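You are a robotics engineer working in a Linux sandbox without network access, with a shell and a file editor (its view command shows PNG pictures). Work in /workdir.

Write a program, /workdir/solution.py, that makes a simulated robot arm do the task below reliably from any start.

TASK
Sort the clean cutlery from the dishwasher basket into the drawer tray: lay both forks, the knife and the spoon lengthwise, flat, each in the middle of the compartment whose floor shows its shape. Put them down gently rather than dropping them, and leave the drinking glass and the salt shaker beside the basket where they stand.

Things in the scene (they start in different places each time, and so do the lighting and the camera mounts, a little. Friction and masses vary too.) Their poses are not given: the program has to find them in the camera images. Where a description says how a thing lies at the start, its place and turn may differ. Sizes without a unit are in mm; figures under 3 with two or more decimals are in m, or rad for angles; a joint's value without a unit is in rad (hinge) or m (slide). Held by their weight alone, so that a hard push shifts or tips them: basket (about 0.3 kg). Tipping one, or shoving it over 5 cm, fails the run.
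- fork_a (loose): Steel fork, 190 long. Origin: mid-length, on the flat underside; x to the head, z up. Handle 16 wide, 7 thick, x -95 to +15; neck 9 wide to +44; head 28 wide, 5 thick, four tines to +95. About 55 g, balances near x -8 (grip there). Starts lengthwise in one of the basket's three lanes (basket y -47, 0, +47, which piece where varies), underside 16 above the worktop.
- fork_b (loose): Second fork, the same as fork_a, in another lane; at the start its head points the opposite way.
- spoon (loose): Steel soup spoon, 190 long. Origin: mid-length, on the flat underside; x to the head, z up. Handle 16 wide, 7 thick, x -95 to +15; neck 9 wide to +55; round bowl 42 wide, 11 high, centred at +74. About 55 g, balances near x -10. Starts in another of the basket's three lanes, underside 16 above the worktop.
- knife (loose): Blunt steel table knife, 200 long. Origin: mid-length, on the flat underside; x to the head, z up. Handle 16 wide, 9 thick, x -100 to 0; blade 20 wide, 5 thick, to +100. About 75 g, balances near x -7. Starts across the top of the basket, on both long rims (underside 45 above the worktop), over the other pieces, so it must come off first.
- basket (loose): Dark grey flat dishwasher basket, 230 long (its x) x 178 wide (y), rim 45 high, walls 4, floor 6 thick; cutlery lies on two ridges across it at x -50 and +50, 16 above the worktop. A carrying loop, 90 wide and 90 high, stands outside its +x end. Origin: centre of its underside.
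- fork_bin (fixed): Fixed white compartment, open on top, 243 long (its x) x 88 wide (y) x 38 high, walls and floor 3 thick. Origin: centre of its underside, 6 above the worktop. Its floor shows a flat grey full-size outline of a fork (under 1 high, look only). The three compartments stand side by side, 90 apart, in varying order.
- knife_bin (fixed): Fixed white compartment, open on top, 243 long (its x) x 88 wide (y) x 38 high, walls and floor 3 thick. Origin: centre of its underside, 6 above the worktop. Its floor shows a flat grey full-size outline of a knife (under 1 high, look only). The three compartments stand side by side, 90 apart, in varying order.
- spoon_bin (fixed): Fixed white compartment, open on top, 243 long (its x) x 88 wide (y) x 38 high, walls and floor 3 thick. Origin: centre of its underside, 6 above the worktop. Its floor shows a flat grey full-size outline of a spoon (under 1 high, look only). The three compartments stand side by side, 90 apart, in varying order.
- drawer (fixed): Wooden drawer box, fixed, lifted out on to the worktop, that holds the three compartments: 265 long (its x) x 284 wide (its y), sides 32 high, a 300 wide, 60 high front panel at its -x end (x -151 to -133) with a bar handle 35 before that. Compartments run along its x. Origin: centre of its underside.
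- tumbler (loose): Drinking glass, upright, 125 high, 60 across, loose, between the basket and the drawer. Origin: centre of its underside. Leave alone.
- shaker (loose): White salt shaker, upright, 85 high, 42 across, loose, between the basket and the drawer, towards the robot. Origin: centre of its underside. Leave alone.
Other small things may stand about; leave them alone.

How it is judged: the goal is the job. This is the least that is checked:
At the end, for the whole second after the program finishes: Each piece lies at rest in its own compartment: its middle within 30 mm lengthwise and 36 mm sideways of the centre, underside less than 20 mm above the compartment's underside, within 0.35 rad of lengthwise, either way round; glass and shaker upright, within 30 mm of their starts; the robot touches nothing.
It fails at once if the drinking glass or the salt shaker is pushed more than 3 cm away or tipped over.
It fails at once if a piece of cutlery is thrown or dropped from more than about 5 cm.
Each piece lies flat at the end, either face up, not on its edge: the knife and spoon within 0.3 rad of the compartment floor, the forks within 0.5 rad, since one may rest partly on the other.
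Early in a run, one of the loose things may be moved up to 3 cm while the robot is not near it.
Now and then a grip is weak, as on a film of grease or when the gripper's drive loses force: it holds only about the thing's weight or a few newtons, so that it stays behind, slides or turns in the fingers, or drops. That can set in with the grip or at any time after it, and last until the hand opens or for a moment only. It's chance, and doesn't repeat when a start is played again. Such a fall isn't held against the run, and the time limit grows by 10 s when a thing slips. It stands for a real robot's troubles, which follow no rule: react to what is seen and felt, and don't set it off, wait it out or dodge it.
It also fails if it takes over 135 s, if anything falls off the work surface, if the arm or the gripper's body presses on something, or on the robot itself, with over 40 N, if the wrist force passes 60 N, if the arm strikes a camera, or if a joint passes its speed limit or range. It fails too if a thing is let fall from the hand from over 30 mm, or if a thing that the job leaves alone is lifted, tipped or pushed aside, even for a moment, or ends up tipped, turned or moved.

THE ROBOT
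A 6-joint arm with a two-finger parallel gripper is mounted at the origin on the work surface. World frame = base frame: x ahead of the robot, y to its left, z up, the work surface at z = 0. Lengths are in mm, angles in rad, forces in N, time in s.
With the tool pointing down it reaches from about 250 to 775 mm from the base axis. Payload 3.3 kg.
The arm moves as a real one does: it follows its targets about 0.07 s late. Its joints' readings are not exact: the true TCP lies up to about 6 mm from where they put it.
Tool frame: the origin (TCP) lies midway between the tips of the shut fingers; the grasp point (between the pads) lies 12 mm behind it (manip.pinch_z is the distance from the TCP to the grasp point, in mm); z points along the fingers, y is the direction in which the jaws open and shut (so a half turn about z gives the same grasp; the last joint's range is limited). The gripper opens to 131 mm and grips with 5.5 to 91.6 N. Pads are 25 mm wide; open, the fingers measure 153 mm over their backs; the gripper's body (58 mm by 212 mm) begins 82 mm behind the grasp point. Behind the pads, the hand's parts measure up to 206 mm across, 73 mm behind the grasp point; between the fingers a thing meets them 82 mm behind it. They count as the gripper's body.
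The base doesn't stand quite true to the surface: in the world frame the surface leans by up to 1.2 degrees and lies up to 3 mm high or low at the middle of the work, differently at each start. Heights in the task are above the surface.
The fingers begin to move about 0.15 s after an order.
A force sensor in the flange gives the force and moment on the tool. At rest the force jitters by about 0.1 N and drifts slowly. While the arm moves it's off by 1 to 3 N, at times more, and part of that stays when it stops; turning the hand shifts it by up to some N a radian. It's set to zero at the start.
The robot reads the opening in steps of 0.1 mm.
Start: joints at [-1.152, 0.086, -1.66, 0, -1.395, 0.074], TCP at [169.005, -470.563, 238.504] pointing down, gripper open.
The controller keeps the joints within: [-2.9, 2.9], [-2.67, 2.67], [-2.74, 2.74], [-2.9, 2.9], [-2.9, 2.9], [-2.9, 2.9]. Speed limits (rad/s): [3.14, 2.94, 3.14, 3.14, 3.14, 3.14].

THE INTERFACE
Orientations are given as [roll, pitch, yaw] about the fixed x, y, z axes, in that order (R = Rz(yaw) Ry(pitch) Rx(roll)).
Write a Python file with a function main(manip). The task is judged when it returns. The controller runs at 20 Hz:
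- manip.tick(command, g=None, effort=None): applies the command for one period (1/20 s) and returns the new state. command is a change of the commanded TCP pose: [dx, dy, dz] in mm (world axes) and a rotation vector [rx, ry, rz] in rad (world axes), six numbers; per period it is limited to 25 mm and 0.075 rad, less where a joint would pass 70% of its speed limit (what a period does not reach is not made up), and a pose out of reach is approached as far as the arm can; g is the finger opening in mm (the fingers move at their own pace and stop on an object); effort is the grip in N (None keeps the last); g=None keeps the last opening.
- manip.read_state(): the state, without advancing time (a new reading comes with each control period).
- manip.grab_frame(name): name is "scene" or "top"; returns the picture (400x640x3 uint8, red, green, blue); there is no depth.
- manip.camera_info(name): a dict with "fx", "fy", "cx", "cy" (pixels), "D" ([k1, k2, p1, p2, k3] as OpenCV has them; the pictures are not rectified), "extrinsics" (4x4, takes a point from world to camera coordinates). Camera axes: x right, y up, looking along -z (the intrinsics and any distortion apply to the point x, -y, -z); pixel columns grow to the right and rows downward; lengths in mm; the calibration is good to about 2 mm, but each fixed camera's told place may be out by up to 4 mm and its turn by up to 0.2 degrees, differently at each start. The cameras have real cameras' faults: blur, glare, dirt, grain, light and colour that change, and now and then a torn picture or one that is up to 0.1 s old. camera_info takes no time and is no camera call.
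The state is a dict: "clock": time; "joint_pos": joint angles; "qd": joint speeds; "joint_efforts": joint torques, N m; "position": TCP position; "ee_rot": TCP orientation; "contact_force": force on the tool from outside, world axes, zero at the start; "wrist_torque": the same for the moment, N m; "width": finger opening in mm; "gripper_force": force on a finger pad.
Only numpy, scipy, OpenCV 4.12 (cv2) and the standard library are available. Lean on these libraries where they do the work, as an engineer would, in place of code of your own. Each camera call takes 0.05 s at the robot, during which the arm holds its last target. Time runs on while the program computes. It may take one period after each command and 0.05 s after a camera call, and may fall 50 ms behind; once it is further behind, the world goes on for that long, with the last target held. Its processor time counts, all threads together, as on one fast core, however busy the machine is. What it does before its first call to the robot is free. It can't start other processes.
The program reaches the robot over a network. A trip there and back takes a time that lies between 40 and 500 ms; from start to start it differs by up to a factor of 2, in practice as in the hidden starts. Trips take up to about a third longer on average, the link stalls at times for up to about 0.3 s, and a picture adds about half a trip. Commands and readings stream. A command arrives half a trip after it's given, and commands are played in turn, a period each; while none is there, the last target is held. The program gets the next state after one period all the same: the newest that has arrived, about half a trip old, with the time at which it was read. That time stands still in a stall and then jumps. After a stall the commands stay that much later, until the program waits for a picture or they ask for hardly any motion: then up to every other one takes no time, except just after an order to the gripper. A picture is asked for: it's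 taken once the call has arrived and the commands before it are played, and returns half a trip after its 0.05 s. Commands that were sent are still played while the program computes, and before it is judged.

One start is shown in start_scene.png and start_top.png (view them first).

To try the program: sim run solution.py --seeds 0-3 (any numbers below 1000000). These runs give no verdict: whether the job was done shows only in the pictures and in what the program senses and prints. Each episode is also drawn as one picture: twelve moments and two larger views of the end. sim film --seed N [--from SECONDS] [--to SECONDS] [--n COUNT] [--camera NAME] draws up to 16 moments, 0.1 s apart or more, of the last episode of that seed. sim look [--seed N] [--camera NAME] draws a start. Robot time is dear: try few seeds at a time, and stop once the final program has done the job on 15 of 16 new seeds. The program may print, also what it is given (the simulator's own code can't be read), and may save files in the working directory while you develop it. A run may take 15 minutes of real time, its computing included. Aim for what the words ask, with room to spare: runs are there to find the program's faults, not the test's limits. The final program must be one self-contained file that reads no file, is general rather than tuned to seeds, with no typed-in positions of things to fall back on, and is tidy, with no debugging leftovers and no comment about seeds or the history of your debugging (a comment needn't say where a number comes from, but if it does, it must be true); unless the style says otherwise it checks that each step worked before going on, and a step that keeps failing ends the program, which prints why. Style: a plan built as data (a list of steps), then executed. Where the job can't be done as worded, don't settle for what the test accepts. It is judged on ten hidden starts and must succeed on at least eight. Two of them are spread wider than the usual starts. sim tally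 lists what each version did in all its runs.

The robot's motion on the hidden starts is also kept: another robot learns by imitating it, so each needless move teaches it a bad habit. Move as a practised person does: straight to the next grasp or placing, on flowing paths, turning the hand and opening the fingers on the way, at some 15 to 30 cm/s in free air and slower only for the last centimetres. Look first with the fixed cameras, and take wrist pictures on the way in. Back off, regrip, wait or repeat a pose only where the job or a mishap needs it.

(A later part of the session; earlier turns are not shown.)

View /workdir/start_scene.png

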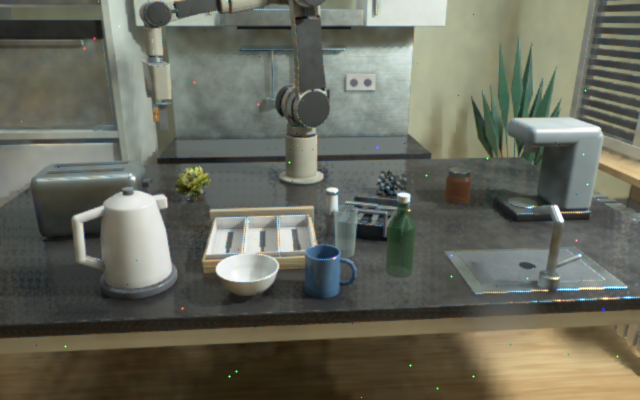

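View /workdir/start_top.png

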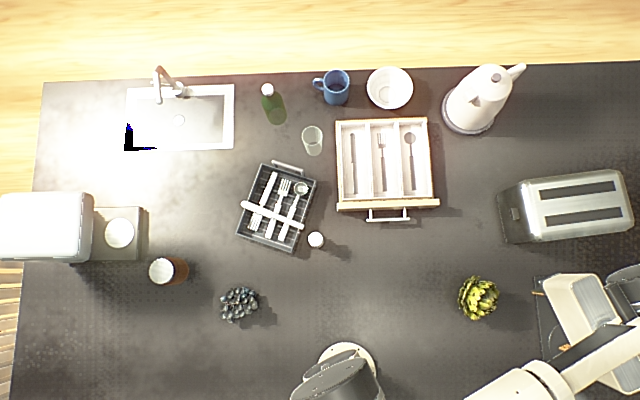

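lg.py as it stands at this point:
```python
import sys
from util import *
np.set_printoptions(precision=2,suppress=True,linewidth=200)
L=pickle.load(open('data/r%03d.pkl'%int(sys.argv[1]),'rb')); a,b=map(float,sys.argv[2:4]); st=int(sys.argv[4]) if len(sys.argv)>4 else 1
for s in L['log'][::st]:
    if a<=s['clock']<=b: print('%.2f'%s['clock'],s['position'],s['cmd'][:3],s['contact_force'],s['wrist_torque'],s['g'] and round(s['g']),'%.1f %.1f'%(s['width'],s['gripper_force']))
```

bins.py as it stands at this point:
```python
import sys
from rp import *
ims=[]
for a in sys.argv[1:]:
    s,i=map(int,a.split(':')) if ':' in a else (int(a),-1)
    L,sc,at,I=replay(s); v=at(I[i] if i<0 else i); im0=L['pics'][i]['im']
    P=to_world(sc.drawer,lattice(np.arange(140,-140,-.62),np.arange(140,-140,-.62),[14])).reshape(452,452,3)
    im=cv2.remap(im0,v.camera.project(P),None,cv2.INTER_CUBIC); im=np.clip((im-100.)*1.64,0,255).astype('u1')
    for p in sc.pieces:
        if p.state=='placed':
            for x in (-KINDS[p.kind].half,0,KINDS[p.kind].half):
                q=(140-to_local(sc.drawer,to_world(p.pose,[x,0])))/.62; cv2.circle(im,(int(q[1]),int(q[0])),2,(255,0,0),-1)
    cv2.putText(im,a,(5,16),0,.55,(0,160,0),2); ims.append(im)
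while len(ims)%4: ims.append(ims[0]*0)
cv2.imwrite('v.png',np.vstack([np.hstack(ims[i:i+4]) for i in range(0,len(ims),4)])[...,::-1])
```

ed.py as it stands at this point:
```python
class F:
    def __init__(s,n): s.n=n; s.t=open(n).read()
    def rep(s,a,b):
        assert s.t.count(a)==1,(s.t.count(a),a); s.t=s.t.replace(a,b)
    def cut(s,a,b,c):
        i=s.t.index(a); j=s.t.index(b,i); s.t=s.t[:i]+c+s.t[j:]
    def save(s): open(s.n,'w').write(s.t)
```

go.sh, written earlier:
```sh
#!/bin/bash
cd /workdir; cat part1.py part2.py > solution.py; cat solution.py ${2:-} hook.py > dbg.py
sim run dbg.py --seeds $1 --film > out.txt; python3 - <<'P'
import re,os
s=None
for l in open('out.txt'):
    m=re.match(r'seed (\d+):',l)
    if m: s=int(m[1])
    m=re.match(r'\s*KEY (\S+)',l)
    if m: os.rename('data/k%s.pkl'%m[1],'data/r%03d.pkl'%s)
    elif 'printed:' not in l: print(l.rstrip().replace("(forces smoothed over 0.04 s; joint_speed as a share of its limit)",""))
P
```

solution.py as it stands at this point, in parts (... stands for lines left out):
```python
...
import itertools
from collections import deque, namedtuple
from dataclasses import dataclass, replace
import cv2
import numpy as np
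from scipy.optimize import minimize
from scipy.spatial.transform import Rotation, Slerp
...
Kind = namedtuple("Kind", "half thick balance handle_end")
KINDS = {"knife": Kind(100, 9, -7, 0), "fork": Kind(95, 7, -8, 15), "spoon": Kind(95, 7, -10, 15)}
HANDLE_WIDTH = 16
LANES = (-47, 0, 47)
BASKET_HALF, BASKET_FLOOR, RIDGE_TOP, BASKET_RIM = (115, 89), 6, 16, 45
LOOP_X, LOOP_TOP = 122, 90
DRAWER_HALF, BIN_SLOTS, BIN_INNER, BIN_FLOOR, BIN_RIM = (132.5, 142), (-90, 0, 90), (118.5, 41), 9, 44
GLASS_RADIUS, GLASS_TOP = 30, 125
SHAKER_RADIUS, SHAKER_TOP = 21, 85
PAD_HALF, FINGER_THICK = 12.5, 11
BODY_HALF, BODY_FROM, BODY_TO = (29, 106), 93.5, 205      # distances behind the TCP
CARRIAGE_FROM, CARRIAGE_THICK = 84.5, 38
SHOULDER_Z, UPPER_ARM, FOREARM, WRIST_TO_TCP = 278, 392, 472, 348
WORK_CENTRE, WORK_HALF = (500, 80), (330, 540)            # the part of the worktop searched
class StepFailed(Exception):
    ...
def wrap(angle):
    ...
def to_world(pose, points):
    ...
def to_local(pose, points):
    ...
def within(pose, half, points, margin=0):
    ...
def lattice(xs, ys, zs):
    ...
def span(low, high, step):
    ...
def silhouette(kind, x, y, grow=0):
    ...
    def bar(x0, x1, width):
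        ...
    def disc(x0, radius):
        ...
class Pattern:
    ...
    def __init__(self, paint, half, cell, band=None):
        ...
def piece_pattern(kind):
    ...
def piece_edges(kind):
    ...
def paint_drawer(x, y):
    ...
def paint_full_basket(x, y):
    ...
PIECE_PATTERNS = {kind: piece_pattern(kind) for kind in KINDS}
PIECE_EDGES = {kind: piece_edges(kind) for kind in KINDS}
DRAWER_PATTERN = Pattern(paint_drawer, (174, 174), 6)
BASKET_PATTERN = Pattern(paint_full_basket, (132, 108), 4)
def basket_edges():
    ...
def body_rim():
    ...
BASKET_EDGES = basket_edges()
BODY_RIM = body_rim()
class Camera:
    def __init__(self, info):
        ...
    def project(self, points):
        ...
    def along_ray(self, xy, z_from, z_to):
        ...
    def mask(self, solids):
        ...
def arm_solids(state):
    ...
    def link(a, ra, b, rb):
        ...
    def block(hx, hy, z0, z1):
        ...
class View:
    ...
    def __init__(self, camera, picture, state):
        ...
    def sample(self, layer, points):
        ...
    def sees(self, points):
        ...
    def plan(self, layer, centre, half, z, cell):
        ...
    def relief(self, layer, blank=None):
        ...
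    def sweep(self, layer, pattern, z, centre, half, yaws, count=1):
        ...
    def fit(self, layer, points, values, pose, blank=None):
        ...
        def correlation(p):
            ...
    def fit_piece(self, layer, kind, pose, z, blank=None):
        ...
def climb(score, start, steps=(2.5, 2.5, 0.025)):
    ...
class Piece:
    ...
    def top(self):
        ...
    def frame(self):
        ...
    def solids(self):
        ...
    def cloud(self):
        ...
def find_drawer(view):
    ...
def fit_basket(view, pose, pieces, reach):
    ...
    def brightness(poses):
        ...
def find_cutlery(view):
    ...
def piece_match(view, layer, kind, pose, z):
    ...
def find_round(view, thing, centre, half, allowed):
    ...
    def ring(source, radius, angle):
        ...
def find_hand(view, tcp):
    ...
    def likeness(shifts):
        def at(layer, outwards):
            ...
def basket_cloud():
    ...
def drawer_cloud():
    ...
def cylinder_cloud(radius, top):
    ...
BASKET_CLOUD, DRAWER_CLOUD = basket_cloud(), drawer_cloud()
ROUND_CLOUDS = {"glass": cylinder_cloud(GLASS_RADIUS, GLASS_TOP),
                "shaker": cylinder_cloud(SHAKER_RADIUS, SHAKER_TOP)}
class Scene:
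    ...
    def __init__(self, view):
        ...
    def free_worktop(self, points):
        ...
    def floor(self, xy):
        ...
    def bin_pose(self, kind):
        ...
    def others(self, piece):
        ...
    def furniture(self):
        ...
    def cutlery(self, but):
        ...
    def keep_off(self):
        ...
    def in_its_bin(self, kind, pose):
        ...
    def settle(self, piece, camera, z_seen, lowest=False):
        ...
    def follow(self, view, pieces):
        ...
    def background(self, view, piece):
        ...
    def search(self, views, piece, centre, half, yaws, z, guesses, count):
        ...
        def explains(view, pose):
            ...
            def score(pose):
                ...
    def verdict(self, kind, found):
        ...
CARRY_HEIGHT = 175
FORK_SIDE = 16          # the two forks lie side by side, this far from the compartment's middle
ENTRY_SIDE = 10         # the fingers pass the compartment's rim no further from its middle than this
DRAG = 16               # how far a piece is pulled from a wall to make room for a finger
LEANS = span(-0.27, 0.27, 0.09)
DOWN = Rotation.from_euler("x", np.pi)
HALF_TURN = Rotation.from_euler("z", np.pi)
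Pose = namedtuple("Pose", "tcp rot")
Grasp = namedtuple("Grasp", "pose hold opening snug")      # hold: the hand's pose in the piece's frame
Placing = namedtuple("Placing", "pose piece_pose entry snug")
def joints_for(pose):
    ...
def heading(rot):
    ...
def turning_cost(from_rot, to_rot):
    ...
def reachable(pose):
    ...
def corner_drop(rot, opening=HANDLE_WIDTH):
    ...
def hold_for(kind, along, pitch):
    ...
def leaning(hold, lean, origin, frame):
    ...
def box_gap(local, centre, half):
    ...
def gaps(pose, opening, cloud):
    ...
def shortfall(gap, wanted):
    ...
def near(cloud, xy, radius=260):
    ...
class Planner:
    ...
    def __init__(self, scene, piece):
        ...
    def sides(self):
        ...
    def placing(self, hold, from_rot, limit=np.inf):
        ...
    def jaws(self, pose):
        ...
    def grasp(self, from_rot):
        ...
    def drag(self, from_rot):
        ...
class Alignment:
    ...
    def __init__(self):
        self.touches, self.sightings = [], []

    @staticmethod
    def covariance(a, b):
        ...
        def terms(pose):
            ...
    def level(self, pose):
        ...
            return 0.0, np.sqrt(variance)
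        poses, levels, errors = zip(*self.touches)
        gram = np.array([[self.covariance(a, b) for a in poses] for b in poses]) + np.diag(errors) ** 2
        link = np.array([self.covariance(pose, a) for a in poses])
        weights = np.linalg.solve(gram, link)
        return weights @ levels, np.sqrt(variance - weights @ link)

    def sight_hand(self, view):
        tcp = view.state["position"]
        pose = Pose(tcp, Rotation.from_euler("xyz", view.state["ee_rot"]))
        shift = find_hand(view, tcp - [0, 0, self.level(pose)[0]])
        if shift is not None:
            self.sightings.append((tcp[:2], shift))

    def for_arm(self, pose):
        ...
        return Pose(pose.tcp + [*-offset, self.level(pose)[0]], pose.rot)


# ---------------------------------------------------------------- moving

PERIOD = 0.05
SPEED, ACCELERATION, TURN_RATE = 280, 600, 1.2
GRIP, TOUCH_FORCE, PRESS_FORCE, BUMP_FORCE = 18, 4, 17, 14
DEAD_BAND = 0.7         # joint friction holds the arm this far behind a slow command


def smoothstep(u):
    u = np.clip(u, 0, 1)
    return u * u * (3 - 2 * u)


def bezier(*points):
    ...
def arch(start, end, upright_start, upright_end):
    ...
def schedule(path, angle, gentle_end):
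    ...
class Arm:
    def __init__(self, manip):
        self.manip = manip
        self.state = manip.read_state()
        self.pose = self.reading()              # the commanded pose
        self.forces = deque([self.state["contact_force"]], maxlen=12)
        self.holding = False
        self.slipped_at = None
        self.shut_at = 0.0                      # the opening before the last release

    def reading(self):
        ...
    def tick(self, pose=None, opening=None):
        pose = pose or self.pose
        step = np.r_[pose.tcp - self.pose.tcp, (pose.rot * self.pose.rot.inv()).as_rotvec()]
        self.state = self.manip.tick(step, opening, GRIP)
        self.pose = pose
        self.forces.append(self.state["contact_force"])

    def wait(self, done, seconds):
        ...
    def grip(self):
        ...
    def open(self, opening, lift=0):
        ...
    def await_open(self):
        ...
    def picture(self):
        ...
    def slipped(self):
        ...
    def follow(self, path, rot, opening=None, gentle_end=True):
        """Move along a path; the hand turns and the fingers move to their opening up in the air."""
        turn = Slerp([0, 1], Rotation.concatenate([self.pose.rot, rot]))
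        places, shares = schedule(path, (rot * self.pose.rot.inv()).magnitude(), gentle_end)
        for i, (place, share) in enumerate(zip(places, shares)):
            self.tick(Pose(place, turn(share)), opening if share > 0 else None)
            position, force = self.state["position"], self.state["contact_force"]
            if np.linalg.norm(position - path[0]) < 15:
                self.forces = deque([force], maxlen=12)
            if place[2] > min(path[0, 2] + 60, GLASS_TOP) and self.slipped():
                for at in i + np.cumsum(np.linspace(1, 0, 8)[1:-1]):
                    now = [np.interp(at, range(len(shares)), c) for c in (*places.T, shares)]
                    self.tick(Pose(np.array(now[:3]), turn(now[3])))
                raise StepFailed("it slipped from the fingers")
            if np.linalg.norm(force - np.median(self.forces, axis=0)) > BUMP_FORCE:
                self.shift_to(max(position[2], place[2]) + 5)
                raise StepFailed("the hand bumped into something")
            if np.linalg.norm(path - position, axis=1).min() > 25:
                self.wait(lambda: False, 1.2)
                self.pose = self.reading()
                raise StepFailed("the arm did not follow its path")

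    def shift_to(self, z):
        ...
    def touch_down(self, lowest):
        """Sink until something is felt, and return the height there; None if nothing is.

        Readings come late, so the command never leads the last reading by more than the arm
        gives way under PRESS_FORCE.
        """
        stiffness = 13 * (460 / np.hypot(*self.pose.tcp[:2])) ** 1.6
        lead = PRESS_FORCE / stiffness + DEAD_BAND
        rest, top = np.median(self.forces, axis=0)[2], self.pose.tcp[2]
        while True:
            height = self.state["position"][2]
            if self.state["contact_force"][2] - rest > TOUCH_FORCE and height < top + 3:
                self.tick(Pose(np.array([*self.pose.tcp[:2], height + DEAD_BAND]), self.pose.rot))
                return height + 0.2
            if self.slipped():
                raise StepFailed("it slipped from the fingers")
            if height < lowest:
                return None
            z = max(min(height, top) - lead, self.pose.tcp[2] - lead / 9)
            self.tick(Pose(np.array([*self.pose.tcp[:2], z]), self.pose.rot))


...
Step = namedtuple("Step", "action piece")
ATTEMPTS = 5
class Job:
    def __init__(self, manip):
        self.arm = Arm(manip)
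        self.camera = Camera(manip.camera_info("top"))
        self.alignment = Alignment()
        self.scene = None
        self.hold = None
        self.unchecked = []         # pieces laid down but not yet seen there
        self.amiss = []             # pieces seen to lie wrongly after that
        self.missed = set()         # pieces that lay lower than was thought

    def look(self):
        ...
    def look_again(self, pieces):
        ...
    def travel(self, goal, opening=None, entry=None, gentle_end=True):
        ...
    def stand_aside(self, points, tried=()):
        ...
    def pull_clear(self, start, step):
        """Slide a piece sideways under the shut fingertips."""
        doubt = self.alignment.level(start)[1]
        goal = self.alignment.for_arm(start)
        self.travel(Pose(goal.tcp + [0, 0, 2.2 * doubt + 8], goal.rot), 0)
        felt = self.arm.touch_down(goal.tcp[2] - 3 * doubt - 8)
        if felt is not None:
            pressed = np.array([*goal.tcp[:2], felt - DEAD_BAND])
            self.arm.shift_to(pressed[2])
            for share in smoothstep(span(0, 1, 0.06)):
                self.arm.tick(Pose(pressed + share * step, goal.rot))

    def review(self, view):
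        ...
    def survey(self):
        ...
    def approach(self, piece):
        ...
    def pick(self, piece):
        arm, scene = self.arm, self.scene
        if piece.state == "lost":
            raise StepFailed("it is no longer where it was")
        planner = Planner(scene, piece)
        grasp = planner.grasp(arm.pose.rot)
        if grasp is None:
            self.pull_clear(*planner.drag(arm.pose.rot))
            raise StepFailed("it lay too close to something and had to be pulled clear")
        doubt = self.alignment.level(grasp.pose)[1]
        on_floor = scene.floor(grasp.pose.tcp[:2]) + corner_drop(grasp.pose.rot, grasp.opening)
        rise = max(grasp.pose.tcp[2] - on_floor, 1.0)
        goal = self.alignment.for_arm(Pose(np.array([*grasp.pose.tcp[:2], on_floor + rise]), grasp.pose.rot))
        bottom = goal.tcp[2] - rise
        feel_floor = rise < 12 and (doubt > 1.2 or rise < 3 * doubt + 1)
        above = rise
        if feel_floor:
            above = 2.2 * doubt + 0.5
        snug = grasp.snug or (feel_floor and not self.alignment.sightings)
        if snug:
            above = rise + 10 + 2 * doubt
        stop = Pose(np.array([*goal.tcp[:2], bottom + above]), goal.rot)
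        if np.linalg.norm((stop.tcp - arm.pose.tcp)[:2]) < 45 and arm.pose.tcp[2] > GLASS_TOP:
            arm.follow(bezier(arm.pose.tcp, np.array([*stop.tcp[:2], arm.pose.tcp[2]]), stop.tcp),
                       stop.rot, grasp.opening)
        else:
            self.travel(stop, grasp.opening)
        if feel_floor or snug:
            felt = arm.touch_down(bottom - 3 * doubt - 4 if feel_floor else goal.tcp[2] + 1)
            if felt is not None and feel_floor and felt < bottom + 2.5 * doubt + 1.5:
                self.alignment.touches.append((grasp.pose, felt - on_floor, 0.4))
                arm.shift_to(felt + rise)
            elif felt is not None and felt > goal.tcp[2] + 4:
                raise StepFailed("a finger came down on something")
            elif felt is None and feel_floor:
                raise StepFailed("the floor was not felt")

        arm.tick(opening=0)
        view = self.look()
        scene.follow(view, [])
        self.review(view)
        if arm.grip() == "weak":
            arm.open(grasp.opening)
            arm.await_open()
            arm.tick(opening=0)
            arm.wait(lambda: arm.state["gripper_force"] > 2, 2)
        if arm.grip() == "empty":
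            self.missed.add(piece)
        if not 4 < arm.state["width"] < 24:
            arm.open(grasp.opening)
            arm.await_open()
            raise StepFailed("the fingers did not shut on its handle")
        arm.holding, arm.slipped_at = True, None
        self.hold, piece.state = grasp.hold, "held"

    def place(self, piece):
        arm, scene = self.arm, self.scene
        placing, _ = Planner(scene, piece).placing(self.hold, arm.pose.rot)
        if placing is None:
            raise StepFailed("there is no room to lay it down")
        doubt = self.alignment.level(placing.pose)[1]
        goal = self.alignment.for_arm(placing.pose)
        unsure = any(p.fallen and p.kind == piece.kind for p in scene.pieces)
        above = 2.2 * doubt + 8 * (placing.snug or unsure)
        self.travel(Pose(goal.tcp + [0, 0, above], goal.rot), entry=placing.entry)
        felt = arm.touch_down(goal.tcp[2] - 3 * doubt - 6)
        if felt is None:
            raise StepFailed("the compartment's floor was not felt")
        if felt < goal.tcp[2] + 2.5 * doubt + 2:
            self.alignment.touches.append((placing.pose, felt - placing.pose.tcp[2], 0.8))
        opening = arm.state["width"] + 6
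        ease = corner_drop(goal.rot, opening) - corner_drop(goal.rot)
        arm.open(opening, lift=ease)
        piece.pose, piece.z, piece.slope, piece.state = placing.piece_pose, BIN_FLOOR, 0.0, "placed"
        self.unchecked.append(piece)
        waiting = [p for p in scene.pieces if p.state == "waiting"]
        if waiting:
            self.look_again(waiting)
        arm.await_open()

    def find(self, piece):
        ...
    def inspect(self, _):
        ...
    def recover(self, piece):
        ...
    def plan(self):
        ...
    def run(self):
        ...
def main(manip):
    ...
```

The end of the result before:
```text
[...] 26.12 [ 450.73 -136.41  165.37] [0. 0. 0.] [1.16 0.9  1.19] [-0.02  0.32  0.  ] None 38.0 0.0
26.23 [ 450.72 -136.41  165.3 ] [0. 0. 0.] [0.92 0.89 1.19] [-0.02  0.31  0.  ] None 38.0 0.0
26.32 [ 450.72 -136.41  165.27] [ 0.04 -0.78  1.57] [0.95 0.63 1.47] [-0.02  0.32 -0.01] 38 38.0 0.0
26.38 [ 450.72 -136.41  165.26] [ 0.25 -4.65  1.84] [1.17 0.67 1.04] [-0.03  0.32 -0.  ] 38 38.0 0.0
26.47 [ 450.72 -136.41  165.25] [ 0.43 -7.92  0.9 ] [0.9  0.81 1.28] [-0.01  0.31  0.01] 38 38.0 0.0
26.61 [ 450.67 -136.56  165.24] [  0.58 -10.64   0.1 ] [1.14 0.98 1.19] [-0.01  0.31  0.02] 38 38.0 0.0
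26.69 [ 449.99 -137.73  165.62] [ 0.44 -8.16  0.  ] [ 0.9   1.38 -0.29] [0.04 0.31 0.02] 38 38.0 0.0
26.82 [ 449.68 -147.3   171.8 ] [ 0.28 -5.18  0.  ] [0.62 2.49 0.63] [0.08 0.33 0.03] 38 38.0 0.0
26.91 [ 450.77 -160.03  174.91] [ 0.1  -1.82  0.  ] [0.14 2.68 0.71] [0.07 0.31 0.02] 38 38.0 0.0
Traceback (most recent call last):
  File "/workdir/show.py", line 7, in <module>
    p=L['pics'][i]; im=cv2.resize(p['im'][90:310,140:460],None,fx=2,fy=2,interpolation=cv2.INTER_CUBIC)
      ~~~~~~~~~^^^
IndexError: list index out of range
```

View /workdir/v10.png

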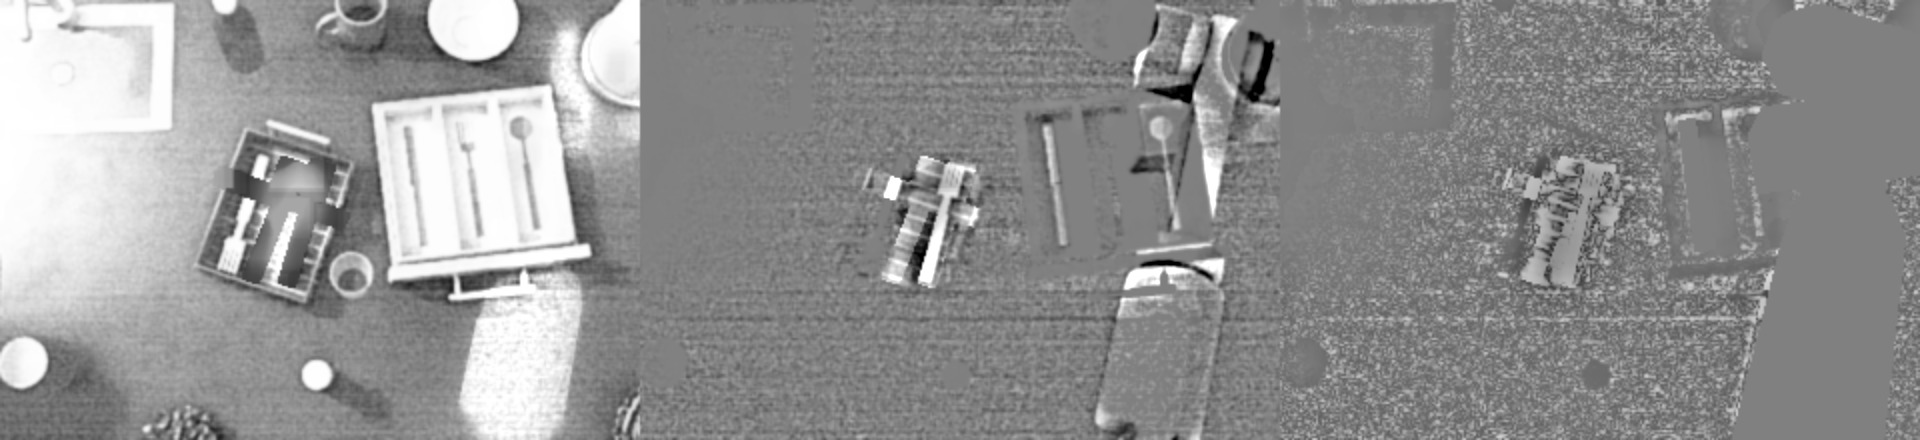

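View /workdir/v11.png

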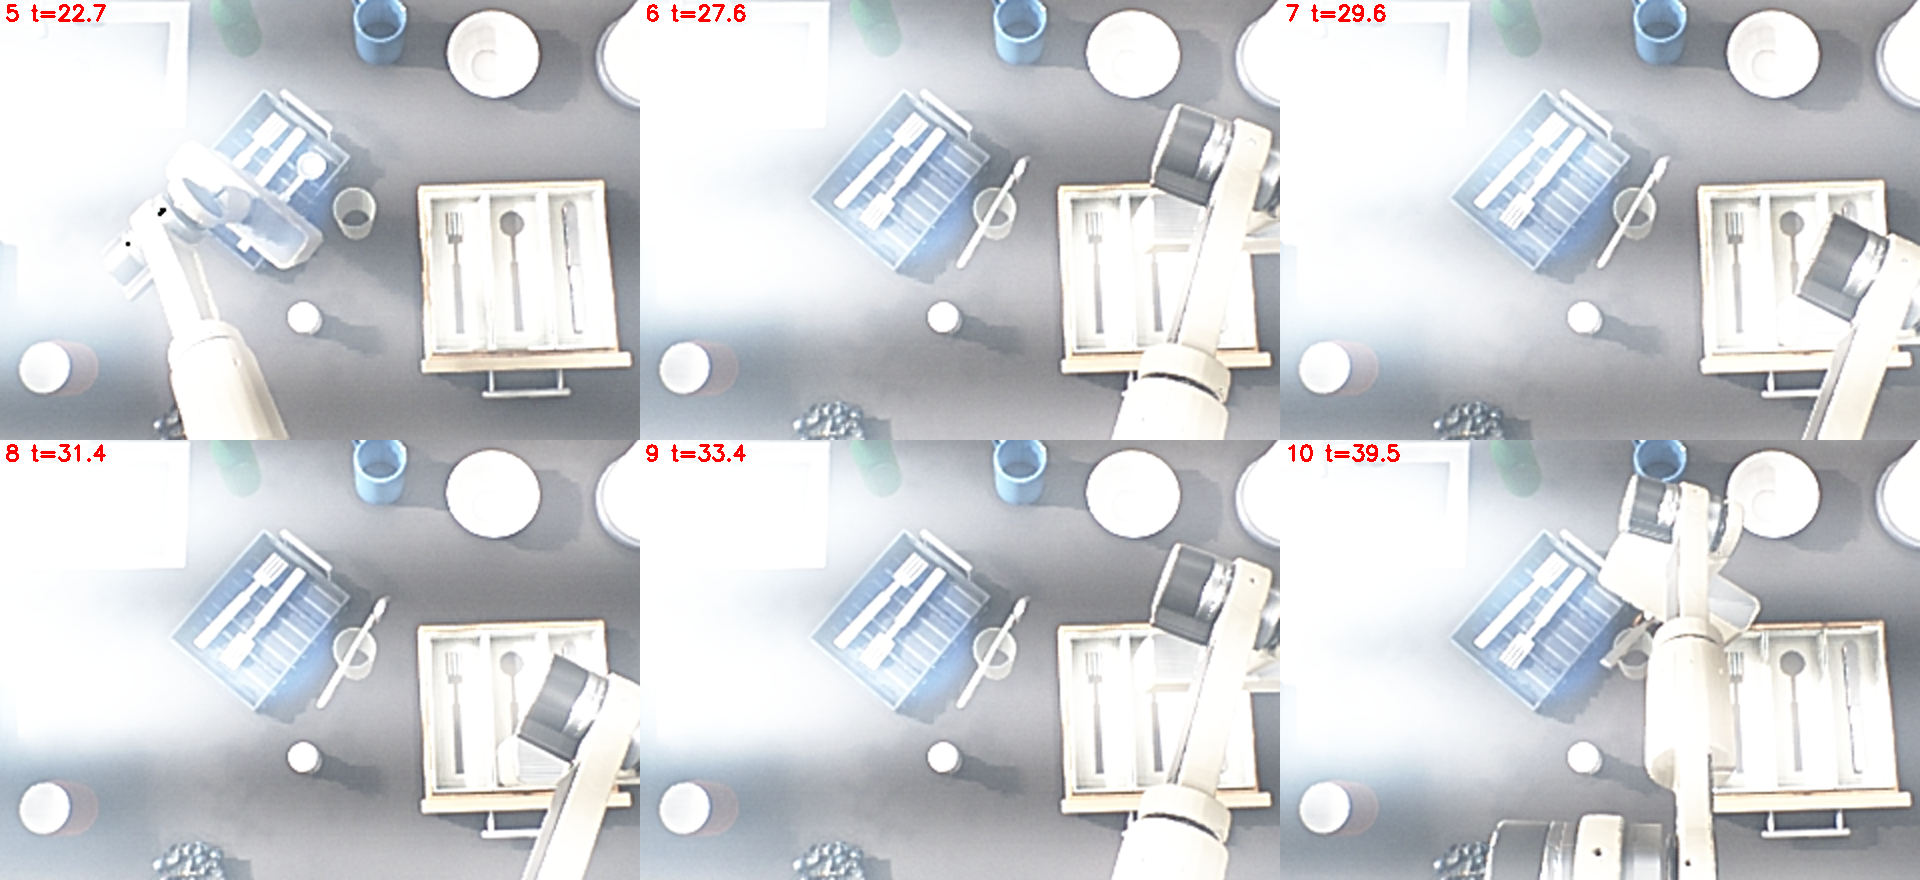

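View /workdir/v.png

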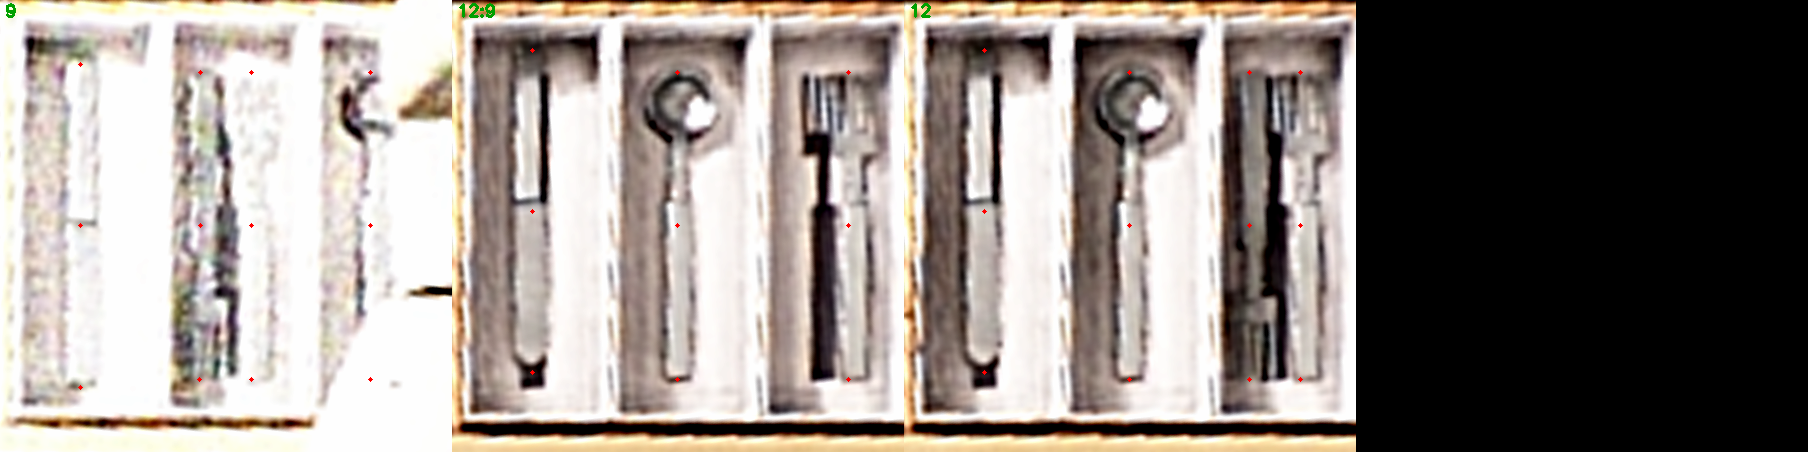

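```bash
cd /workdir; python3 lg.py 12 31.6 34.4 2; echo; python3 lg.py 9 54.3 56.4 2; echo; python3 lg.py 9 61.2 63.2 2; python3 bins.py 10:13 10:14 10:15 10:16 10:17 10:18 10:19 10:12
```

View /workdir/v.png

```text
31.68 [ 480.74 -131.28   10.62] [ 0.    0.   -0.24] [ 0.79 -1.06 -0.52] [ 0.04  0.04 -0.03] None 15.9 17.9
31.77 [ 480.46 -131.22   10.16] [ 0.    0.   -0.24] [ 0.43 -1.29 -0.43] [ 0.06  0.03 -0.04] None 15.9 17.9
31.87 [ 480.55 -131.25    9.9 ] [ 0.    0.   -0.24] [ 0.71 -1.21 -0.42] [ 0.05  0.03 -0.05] None 15.9 17.9
31.96 [ 480.55 -131.24    9.77] [ 0.    0.   -0.15] [ 0.56 -1.19 -0.24] [ 0.06  0.04 -0.05] None 15.9 17.9
32.06 [ 480.66 -131.26    9.65] [ 0.    0.   -0.05] [ 0.65 -1.01 -0.02] [ 0.05  0.05 -0.03] None 15.9 17.9
32.16 [ 480.73 -131.28    9.39] [ 0.    0.   -0.14] [-0.63 -0.23  7.33] [ 0.11  0.28 -0.06] None 15.9 22.1
32.26 [ 480.74 -131.29    9.36] [0. 0. 0.] [-2.09  0.3  12.07] [ 0.2   0.63 -0.08] 16 15.9 24.7
32.38 [ 480.74 -131.29    9.32] [0. 0. 0.] [-3.69  0.86 18.71] [ 0.3   0.94 -0.1 ] 16 15.9 28.3
32.46 [ 480.75 -131.29    9.32] [0. 0. 0.] [-3.77  1.07 18.88] [ 0.28  0.95 -0.08] 22 15.9 28.3
32.56 [ 480.74 -131.29    9.32] [0. 0. 0.] [-3.68  1.29 18.8 ] [ 0.29  0.94 -0.09] None 15.9 28.3
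33.56 [ 481.03 -128.5     9.26] [0.   0.   1.22] [-5.17 15.99 37.62] [ 3.35  1.28 -0.12] None 21.8 19.0
33.66 [ 481.04 -128.5     9.26] [0.   0.   3.53] [-5.47 16.07 37.68] [ 3.35  1.26 -0.11] None 21.8 19.0
33.76 [ 481.03 -128.5     9.26] [0.   0.   6.45] [-5.02 15.86 37.84] [ 3.33  1.28 -0.12] None 21.8 19.0
33.84 [ 481.03 -128.5     9.26] [0.   0.   9.43] [-5.42 15.99 37.66] [ 3.35  1.27 -0.11] None 21.8 19.0
33.94 [ 481.02 -128.49    9.37] [-0.    0.   12.38] [-2.01 13.95 21.25] [ 3.16  0.57 -0.06] None 21.8 10.6
34.05 [ 480.46 -128.65   10.29] [-0.01  1.55 13.8 ] [ 0.87 -1.46 -0.48] [ 0.05  0.02 -0.05] None 21.9 0.0
34.18 [ 476.67 -128.39   19.61] [-0.03  4.65 13.06] [ 0.52 -1.03 -1.34] [ 0.04  0.1  -0.04] None 22.0 0.0
34.26 [ 477.35 -128.67   32.11] [-0.05  7.81 10.24] [ 0.56 -0.95 -0.17] [ 0.01  0.05 -0.02] 36 22.0 0.0
34.36 [ 478.65 -128.92   53.61] [-0.06 10.96  7.29] [ 0.5  -0.77 -0.51] [ 0.04  0.02 -0.03] 36 22.0 0.0

54.35 [527.76  34.3   -1.31] [ 0.    0.   -0.26] [-1.59  3.5   0.27] [-0.03  0.16 -0.04] None 34.2 0.0
54.41 [527.73  34.28  -1.64] [ 0.    0.   -0.26] [-1.43  3.43  0.51] [-0.03  0.16 -0.03] None 34.2 0.0
54.51 [527.64  34.26  -1.86] [ 0.    0.   -0.26] [-1.35  3.52  0.33] [-0.03  0.18 -0.02] None 34.2 0.0
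54.62 [527.69  34.26  -1.86] [0. 0. 0.] [-1.65  3.36  0.63] [-0.04  0.17 -0.03] None 34.2 0.0
54.70 [527.93  34.3   -2.09] [ 0.    0.   -0.12] [-1.54  3.24  0.69] [-0.05  0.24 -0.02] None 34.2 0.3
54.80 [527.94  34.27  -2.44] [0.   0.   2.81] [-4.09  4.4  10.55] [ 0.07  0.55 -0.05] None 34.2 5.1
54.98 [527.98  34.26  -2.59] [0.   0.   0.24] [-7.55  4.98 20.31] [ 0.15  1.15 -0.05] None 34.2 10.1
55.03 [527.99  34.26  -2.62] [0. 0. 0.] [-8.27  5.16 22.64] [ 0.19  1.27 -0.07] 0 34.2 11.1
55.13 [527.99  34.26  -2.67] [0. 0. 0.] [-9.62  5.39 26.88] [ 0.18  1.54 -0.06] None 34.2 13.3
56.01 [528.37  33.22  -2.55] [0.   0.   1.21] [-1.    1.78 15.95] [-0.33 -0.19 -0.04] None 15.9 19.0
56.10 [528.37  33.22  -2.55] [0.   0.   3.49] [-0.88  2.05 15.85] [-0.33 -0.19 -0.05] None 15.9 19.0
56.23 [528.37  33.22  -2.55] [0.   0.   6.39] [-1.06  2.16 15.74] [-0.34 -0.19 -0.05] None 15.9 19.0
56.33 [528.37  33.22  -2.55] [0.   0.   9.32] [-1.09  2.04 15.76] [-0.34 -0.18 -0.04] None 15.9 19.0

61.21 [ 543.63 -165.3     9.02] [ 0.    0.   -0.21] [-1.66  3.07 -0.28] [-0.03  0.2  -0.03] None 15.7 17.9
61.31 [ 543.74 -165.34    8.73] [ 0.   0.  -0.1] [-1.75  3.24 -0.14] [-0.05  0.2  -0.04] None 15.7 17.9
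61.43 [ 543.71 -165.25    8.23] [ 0.    0.   -0.28] [-1.67  3.2  -0.15] [-0.03  0.2  -0.04] None 15.7 17.9
61.48 [ 543.73 -165.24    7.96] [ 0.    0.   -0.27] [-1.84  2.91  0.34] [-0.03  0.18 -0.03] None 15.7 18.3
61.53 [ 543.76 -165.25    7.78] [0. 0. 0.] [-2.69  3.32  5.34] [ 0.1   0.33 -0.01] None 15.7 20.6
61.63 [ 543.78 -165.26    7.67] [0. 0. 0.] [-4.61  4.44 10.71] [ 0.28  0.62 -0.01] 16 15.7 23.1
61.82 [ 543.8  -165.27    7.61] [0. 0. 0.] [-7.    5.25 17.57] [0.48 0.98 0.01] 16 15.7 24.7
61.92 [ 543.81 -165.27    7.6 ] [0. 0. 0.] [-8.21  5.44 20.43] [0.6  1.16 0.02] 22 15.7 25.1
61.98 [ 543.81 -165.28    7.57] [0. 0. 0.] [-9.3   6.07 24.4 ] [0.71 1.32 0.02] None 15.7 25.7
62.84 [ 543.98 -165.98    7.57] [0.   0.   1.22] [-1.28 -1.17 17.15] [-0.95 -0.31 -0.11] None 21.6 8.6
62.94 [ 543.97 -165.98    7.56] [0.   0.   3.52] [-0.95 -1.28 17.51] [-0.96 -0.3  -0.11] None 21.6 8.6
63.09 [ 543.97 -165.98    7.57] [0.   0.   6.43] [-1.2  -1.37 17.26] [-0.96 -0.31 -0.1 ] None 21.6 8.6
63.14 [ 543.97 -165.98    7.56] [0.   0.   9.39] [-1.25 -1.26 17.09] [-0.97 -0.32 -0.11] None 21.6 8.6
```

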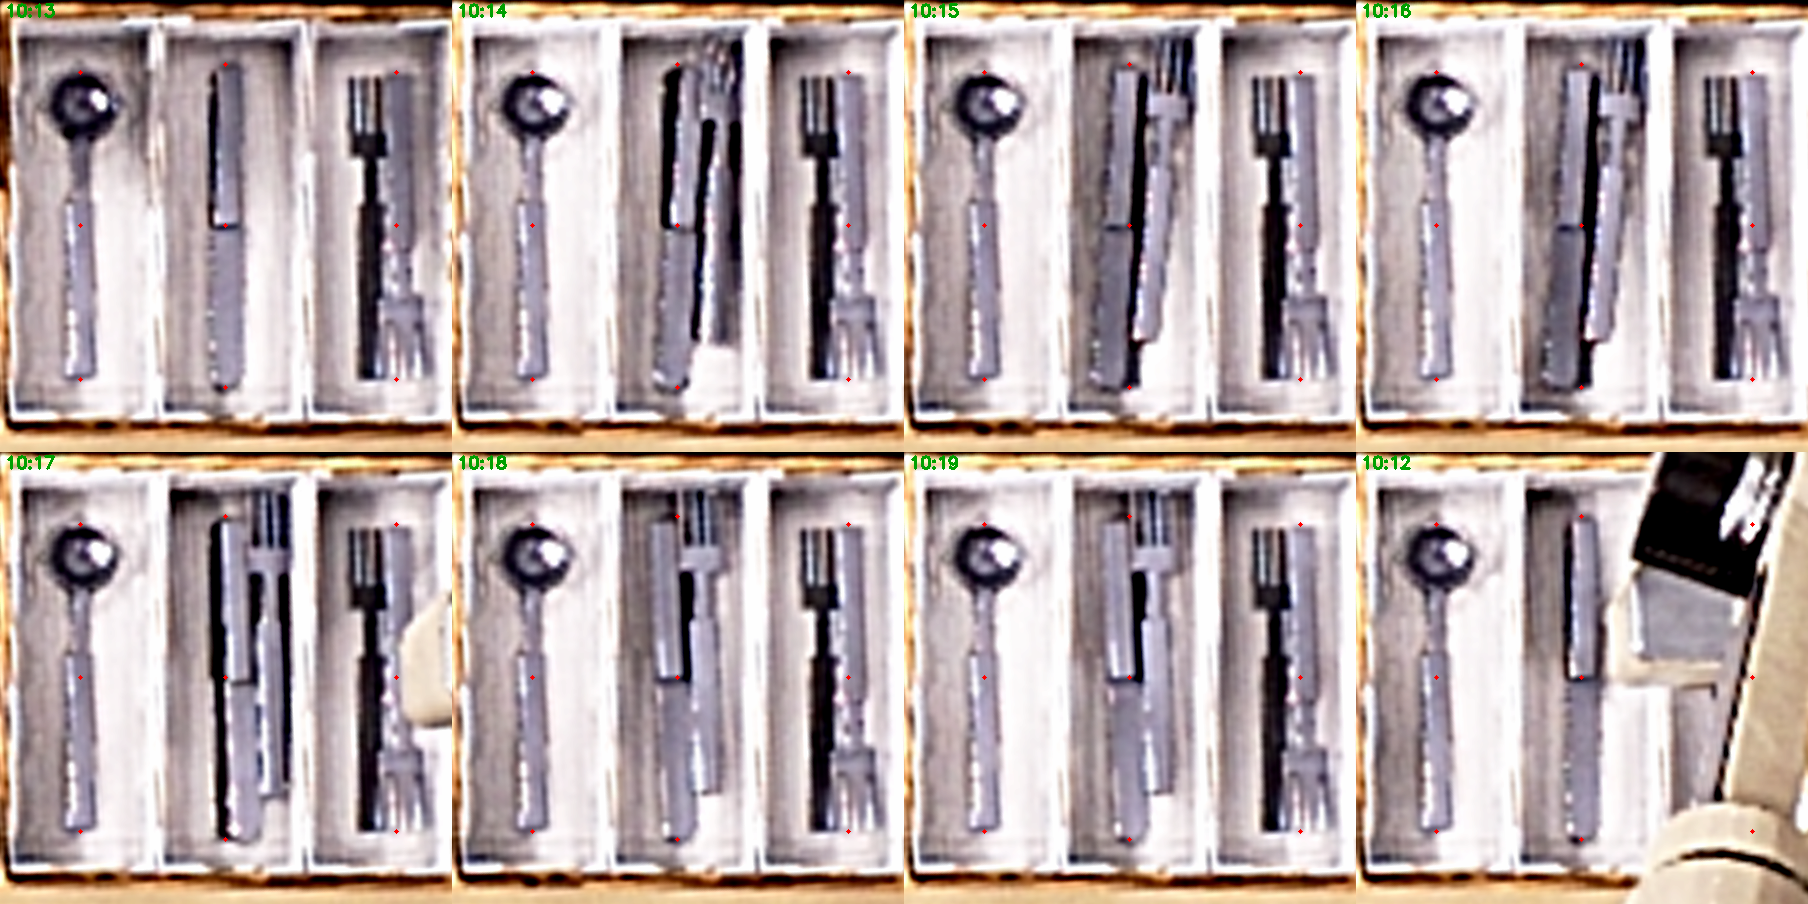

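```bash
cd /workdir; python3 - <<'E'
from ed import F
f=F('part2.py')
f.rep("height + DEAD_BAND]), self.pose.rot))","height + BACK_OFF]), self.pose.rot))")
f.rep("behind a slow command\n","behind a slow command\nBACK_OFF = 2.0          # raising the command this far above a touch just unloads the fingertips\n")
f.rep("GRIP, TOUCH_FORCE, PRESS_FORCE, BUMP_FORCE = 18, 4, 17, 14","GRIP, TOUCH_FORCE, PRESS_FORCE, BUMP_FORCE = 18, 4, 16, 14")
f.rep("grasp.pose.tcp[2] - on_floor, 1.0)","grasp.pose.tcp[2] - on_floor, BACK_OFF - 0.2)")
f.rep("felt - DEAD_BAND])","felt])")
f.rep("if np.linalg.norm(path - position, axis=1).min() > 25:","if np.linalg.norm(np.array(self.trail) - position, axis=1).min() > 25:")
f.rep("        self.pose = pose\n        self.forces","        self.pose = pose\n        self.trail.append(pose.tcp)\n        self.forces")
f.rep("        self.forces = deque([self.state[\"contact_force\"]], maxlen=12)\n        self.holding","        self.trail = deque(maxlen=40)           # and its last places\n        self.forces = deque([self.state[\"contact_force\"]], maxlen=12)\n        self.holding")
f.rep('''        self.touches, self.sightings = [], []
''','''        self.touches, self.sightings = [], []
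        self.blind_holds = {}       # touch number: where and how low the piece then held was grasped
''')
f.rep('''    def sight_hand(self, view):''','''    def add_touch(self, pose, level, error, grasp=None):
        """Note the level felt at a pose. grasp: the pose and assumed level at which a held piece was taken.

        A piece taken too high hangs below the fingertips and touches early; that is allowed for
        as soon as the level at the grasp is known.
        """
        self.touches.append((pose, level, error))
        if grasp:
            self.blind_holds[len(self.touches) - 1] = grasp
        for number, (taken_at, assumed) in list(self.blind_holds.items()):
            true, doubt = self.level(taken_at)
            if doubt < 1.6:
                pose, level, error = self.touches[number]
                self.touches[number] = pose, level - np.clip(assumed - true - 1, 0, 7), error
                del self.blind_holds[number]

    def sight_hand(self, view):''')
f.rep("self.alignment.touches.append((grasp.pose, felt - on_floor, 0.4))","self.alignment.add_touch(grasp.pose, felt - on_floor, 0.4)")
f.rep("self.alignment.touches.append((placing.pose, felt - placing.pose.tcp[2], 0.8))","self.alignment.add_touch(placing.pose, felt - placing.pose.tcp[2], 0.8, self.taken)")
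f.rep('''        self.hold, piece.state = grasp.hold, "held"''','''        self.taken = grasp.pose, self.alignment.level(grasp.pose)[0]
        self.hold, piece.state = grasp.hold, "held"''')
f.rep("        self.hold = None\n","        self.hold = self.taken = None\n")
f.save()
E
./go.sh 13-20 | grep -v "drawn\|grasp.*tilt -\?0.00"
```

```text
seed 13: ran (54.65 s, 1.23 s of it while the program computed)
  peaks : {'wrist_N': 25.33, 'joint_speed': 0.48}
     15.4   touch 6.2 in 3.9s w 15.7
     23.1   touch 4.9 in 3.4s w 35.5
     29.0   touch 5.6 in 1.7s w 16.0
     39.0   touch 4.1 in 1.7s w 15.7
     49.7   touch 4.8 in 1.0s w 15.7
    All four pieces are in the drawer.
    levels -165:-3.1 195:-1.1 -79:-3.4 -273:-4.9 -240:-4.2
    hand 167:[5.2 4.1] 163:[5.  4.3] -170:[4.9 1.5] 191:[2.9 4.9] 153:[4.1 3.7] -277:[4.4 0.9] -330:[3.4 0.8]
seed 14: ran (46.96 s, 1.26 s of it while the program computed)
  peaks : {'wrist_N': 22.93, 'joint_speed': 0.54}
     12.4   touch 11.9 in 1.9s w 15.6
     20.6   touch 1.9 in 3.8s w 35.1
     25.7   touch 7.2 in 1.2s w 15.9
     34.0   touch 8.3 in 1.1s w 15.7
     42.5   touch 8.2 in 0.8s w 15.7
    All four pieces are in the drawer.
    levels -139:0.8 296:-4.1 43:-1.8 -65:-0.7 -31:-0.8
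    hand 235:[-0.6  6.6] -146:[2.  3.5] 197:[0.  5.8] -70:[1.  4.4] 243:[-0.2  5.5] -158:[1.2 3.1]
seed 15: ran (47.85 s, 1.5 s of it while the program computed)
  peaks : {'wrist_N': 19.83, 'joint_speed': 0.47}
     13.6   touch 5.3 in 2.9s w 15.7
     19.1   touch 3.6 in 1.9s w 35.6
     25.2   touch 0.8 in 1.8s w 15.7
     34.3   touch 2.3 in 0.7s w 15.7
     43.6   touch 2.6 in 0.8s w 15.7
    All four pieces are in the drawer.
    levels -31:-5.0 169:-2.4 -212:-8.2 -138:-6.7 -105:-6.4
    hand 202:[2.  4.9] 197:[1.5 5.6] -36:[2.3 2.9] 164:[2.  4.3] -216:[1.3 4.3] 212:[2.7 6.2] -143:[1.6 4.4] 255:[3.2 6.3] -215:[0.3 3.5]
seed 16: ran (45.73 s, 1.51 s of it while the program computed)
  peaks : {'wrist_N': 26.95, 'joint_speed': 0.51}
     12.2   touch 10.8 in 2.1s w 15.9
     19.1   touch 5.5 in 2.8s w 35.1
     24.6   touch 11.5 in 1.1s w 15.7
     33.2   touch 10.5 in 0.9s w 15.7
     41.2   touch 10.4 in 0.9s w 15.7
    All four pieces are in the drawer.
    levels -100:1.8 240:-0.5 -188:2.5 -24:1.5 6:1.4
    hand 176:[ 0.4 -0.9] 176:[ 0.2 -0.9] -99:[ 1.8 -2.3] 241:[ 0.3 -0.7] -186:[ 1.6 -3.5] 148:[ 1.2 -1.3] -23:[ 1.4 -2.5] 197:[ 1.  -0.6] 128:[ 1.1 -2. ]
seed 17: ran (56.98 s, 1.51 s of it while the program computed)
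  peaks : {'wrist_N': 19.91, 'joint_speed': 0.52}
     16.4   touch 7.2 in 4.1s w 15.7
     23.0   touch 8.2 in 2.2s w 34.8
     29.5   touch 6.7 in 2.2s w 15.9
     40.3   touch 6.3 in 1.7s w 15.6
     52.0   touch 4.2 in 1.8s w 15.7
    All four pieces are in the drawer.
    levels -135:-1.8 233:2.2 -48:-2.3 -241:-2.7 -211:-4.8
    hand 253:[-1.6  6.3] 247:[-1.1  6.2] -141:[-2.3  5.4] 227:[-2.9  6.3] -54:[-1.8  4.2] 263:[-2.   7.5] -247:[-2.1  5.3] 318:[-2.1  7.4] -330:[-2.7  6.3]
seed 18: ran (47.22 s, 1.47 s of it while the program computed)
  peaks : {'wrist_N': 22.28, 'joint_speed': 0.51}
     12.8   touch 10.2 in 2.0s w 15.9
     19.6   touch 5.6 in 2.7s w 34.7
     24.1   touch 10.0 in 0.8s w 15.9
     33.5   touch 9.9 in 1.3s w 15.7
     42.8   touch 13.6 in 0.4s w 15.4
    All four pieces are in the drawer.
    levels -92:1.2 190:-0.4 -5:1.0 -198:0.9
    hand 221:[4.6 1.7] 220:[4.  2.7] -94:[2.5 1.4] 188:[2.6 2.3] 232:[3.3 2.8] 281:[3. 3.] -273:[ 3.7 -0.7]
seed 19: ran (50.71 s, 1.42 s of it while the program computed)
  peaks : {'wrist_N': 24.28, 'joint_speed': 0.54}
     14.8   touch 6.4 in 3.7s w 15.9
     21.9   touch 6.4 in 2.5s w 34.6
     28.4   touch 5.3 in 1.8s w 15.9
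     37.5   touch 7.0 in 1.3s w 15.7
     46.0   touch 7.4 in 0.9s w 15.7
    All four pieces are in the drawer.
    levels -6:-2.6 393:0.4 -98:-3.7 66:-2.0 99:-1.6
    hand 336:[2.2 6.5] -13:[4.7 2.4] -101:[4.7 5.4] 298:[3.  6.7] 60:[5.  0.4] 349:[3.2 8.3] 237:[3.1 5.2]
seed 20: ran (51.93 s, 1.43 s of it while the program computed)
  peaks : {'wrist_N': 33.67, 'joint_speed': 0.53}
     12.0   touch 15.0 in 0.9s w 15.6
     20.8   touch 0.8 in 4.5s w 35.7
     27.3   touch 10.9 in 1.8s w 15.7
     37.4   touch 13.1 in 1.1s w 15.7
     47.6   touch 12.5 in 0.9s w 15.7
    All four pieces are in the drawer.
    levels -71:2.6 319:-5.2 -162:1.9 -267:4.1 -236:3.5
    hand 268:[2.8 1. ] 267:[3.  1.1] -72:[ 2.3 -3.2] 318:[ 0.9 -0.3] -161:[ 3.4 -2.9] 224:[ 2.  -0.4] -265:[ 4.3 -5.5] 271:[1.8 0.4] -330:[ 4.5 -7.3]
8 run
```

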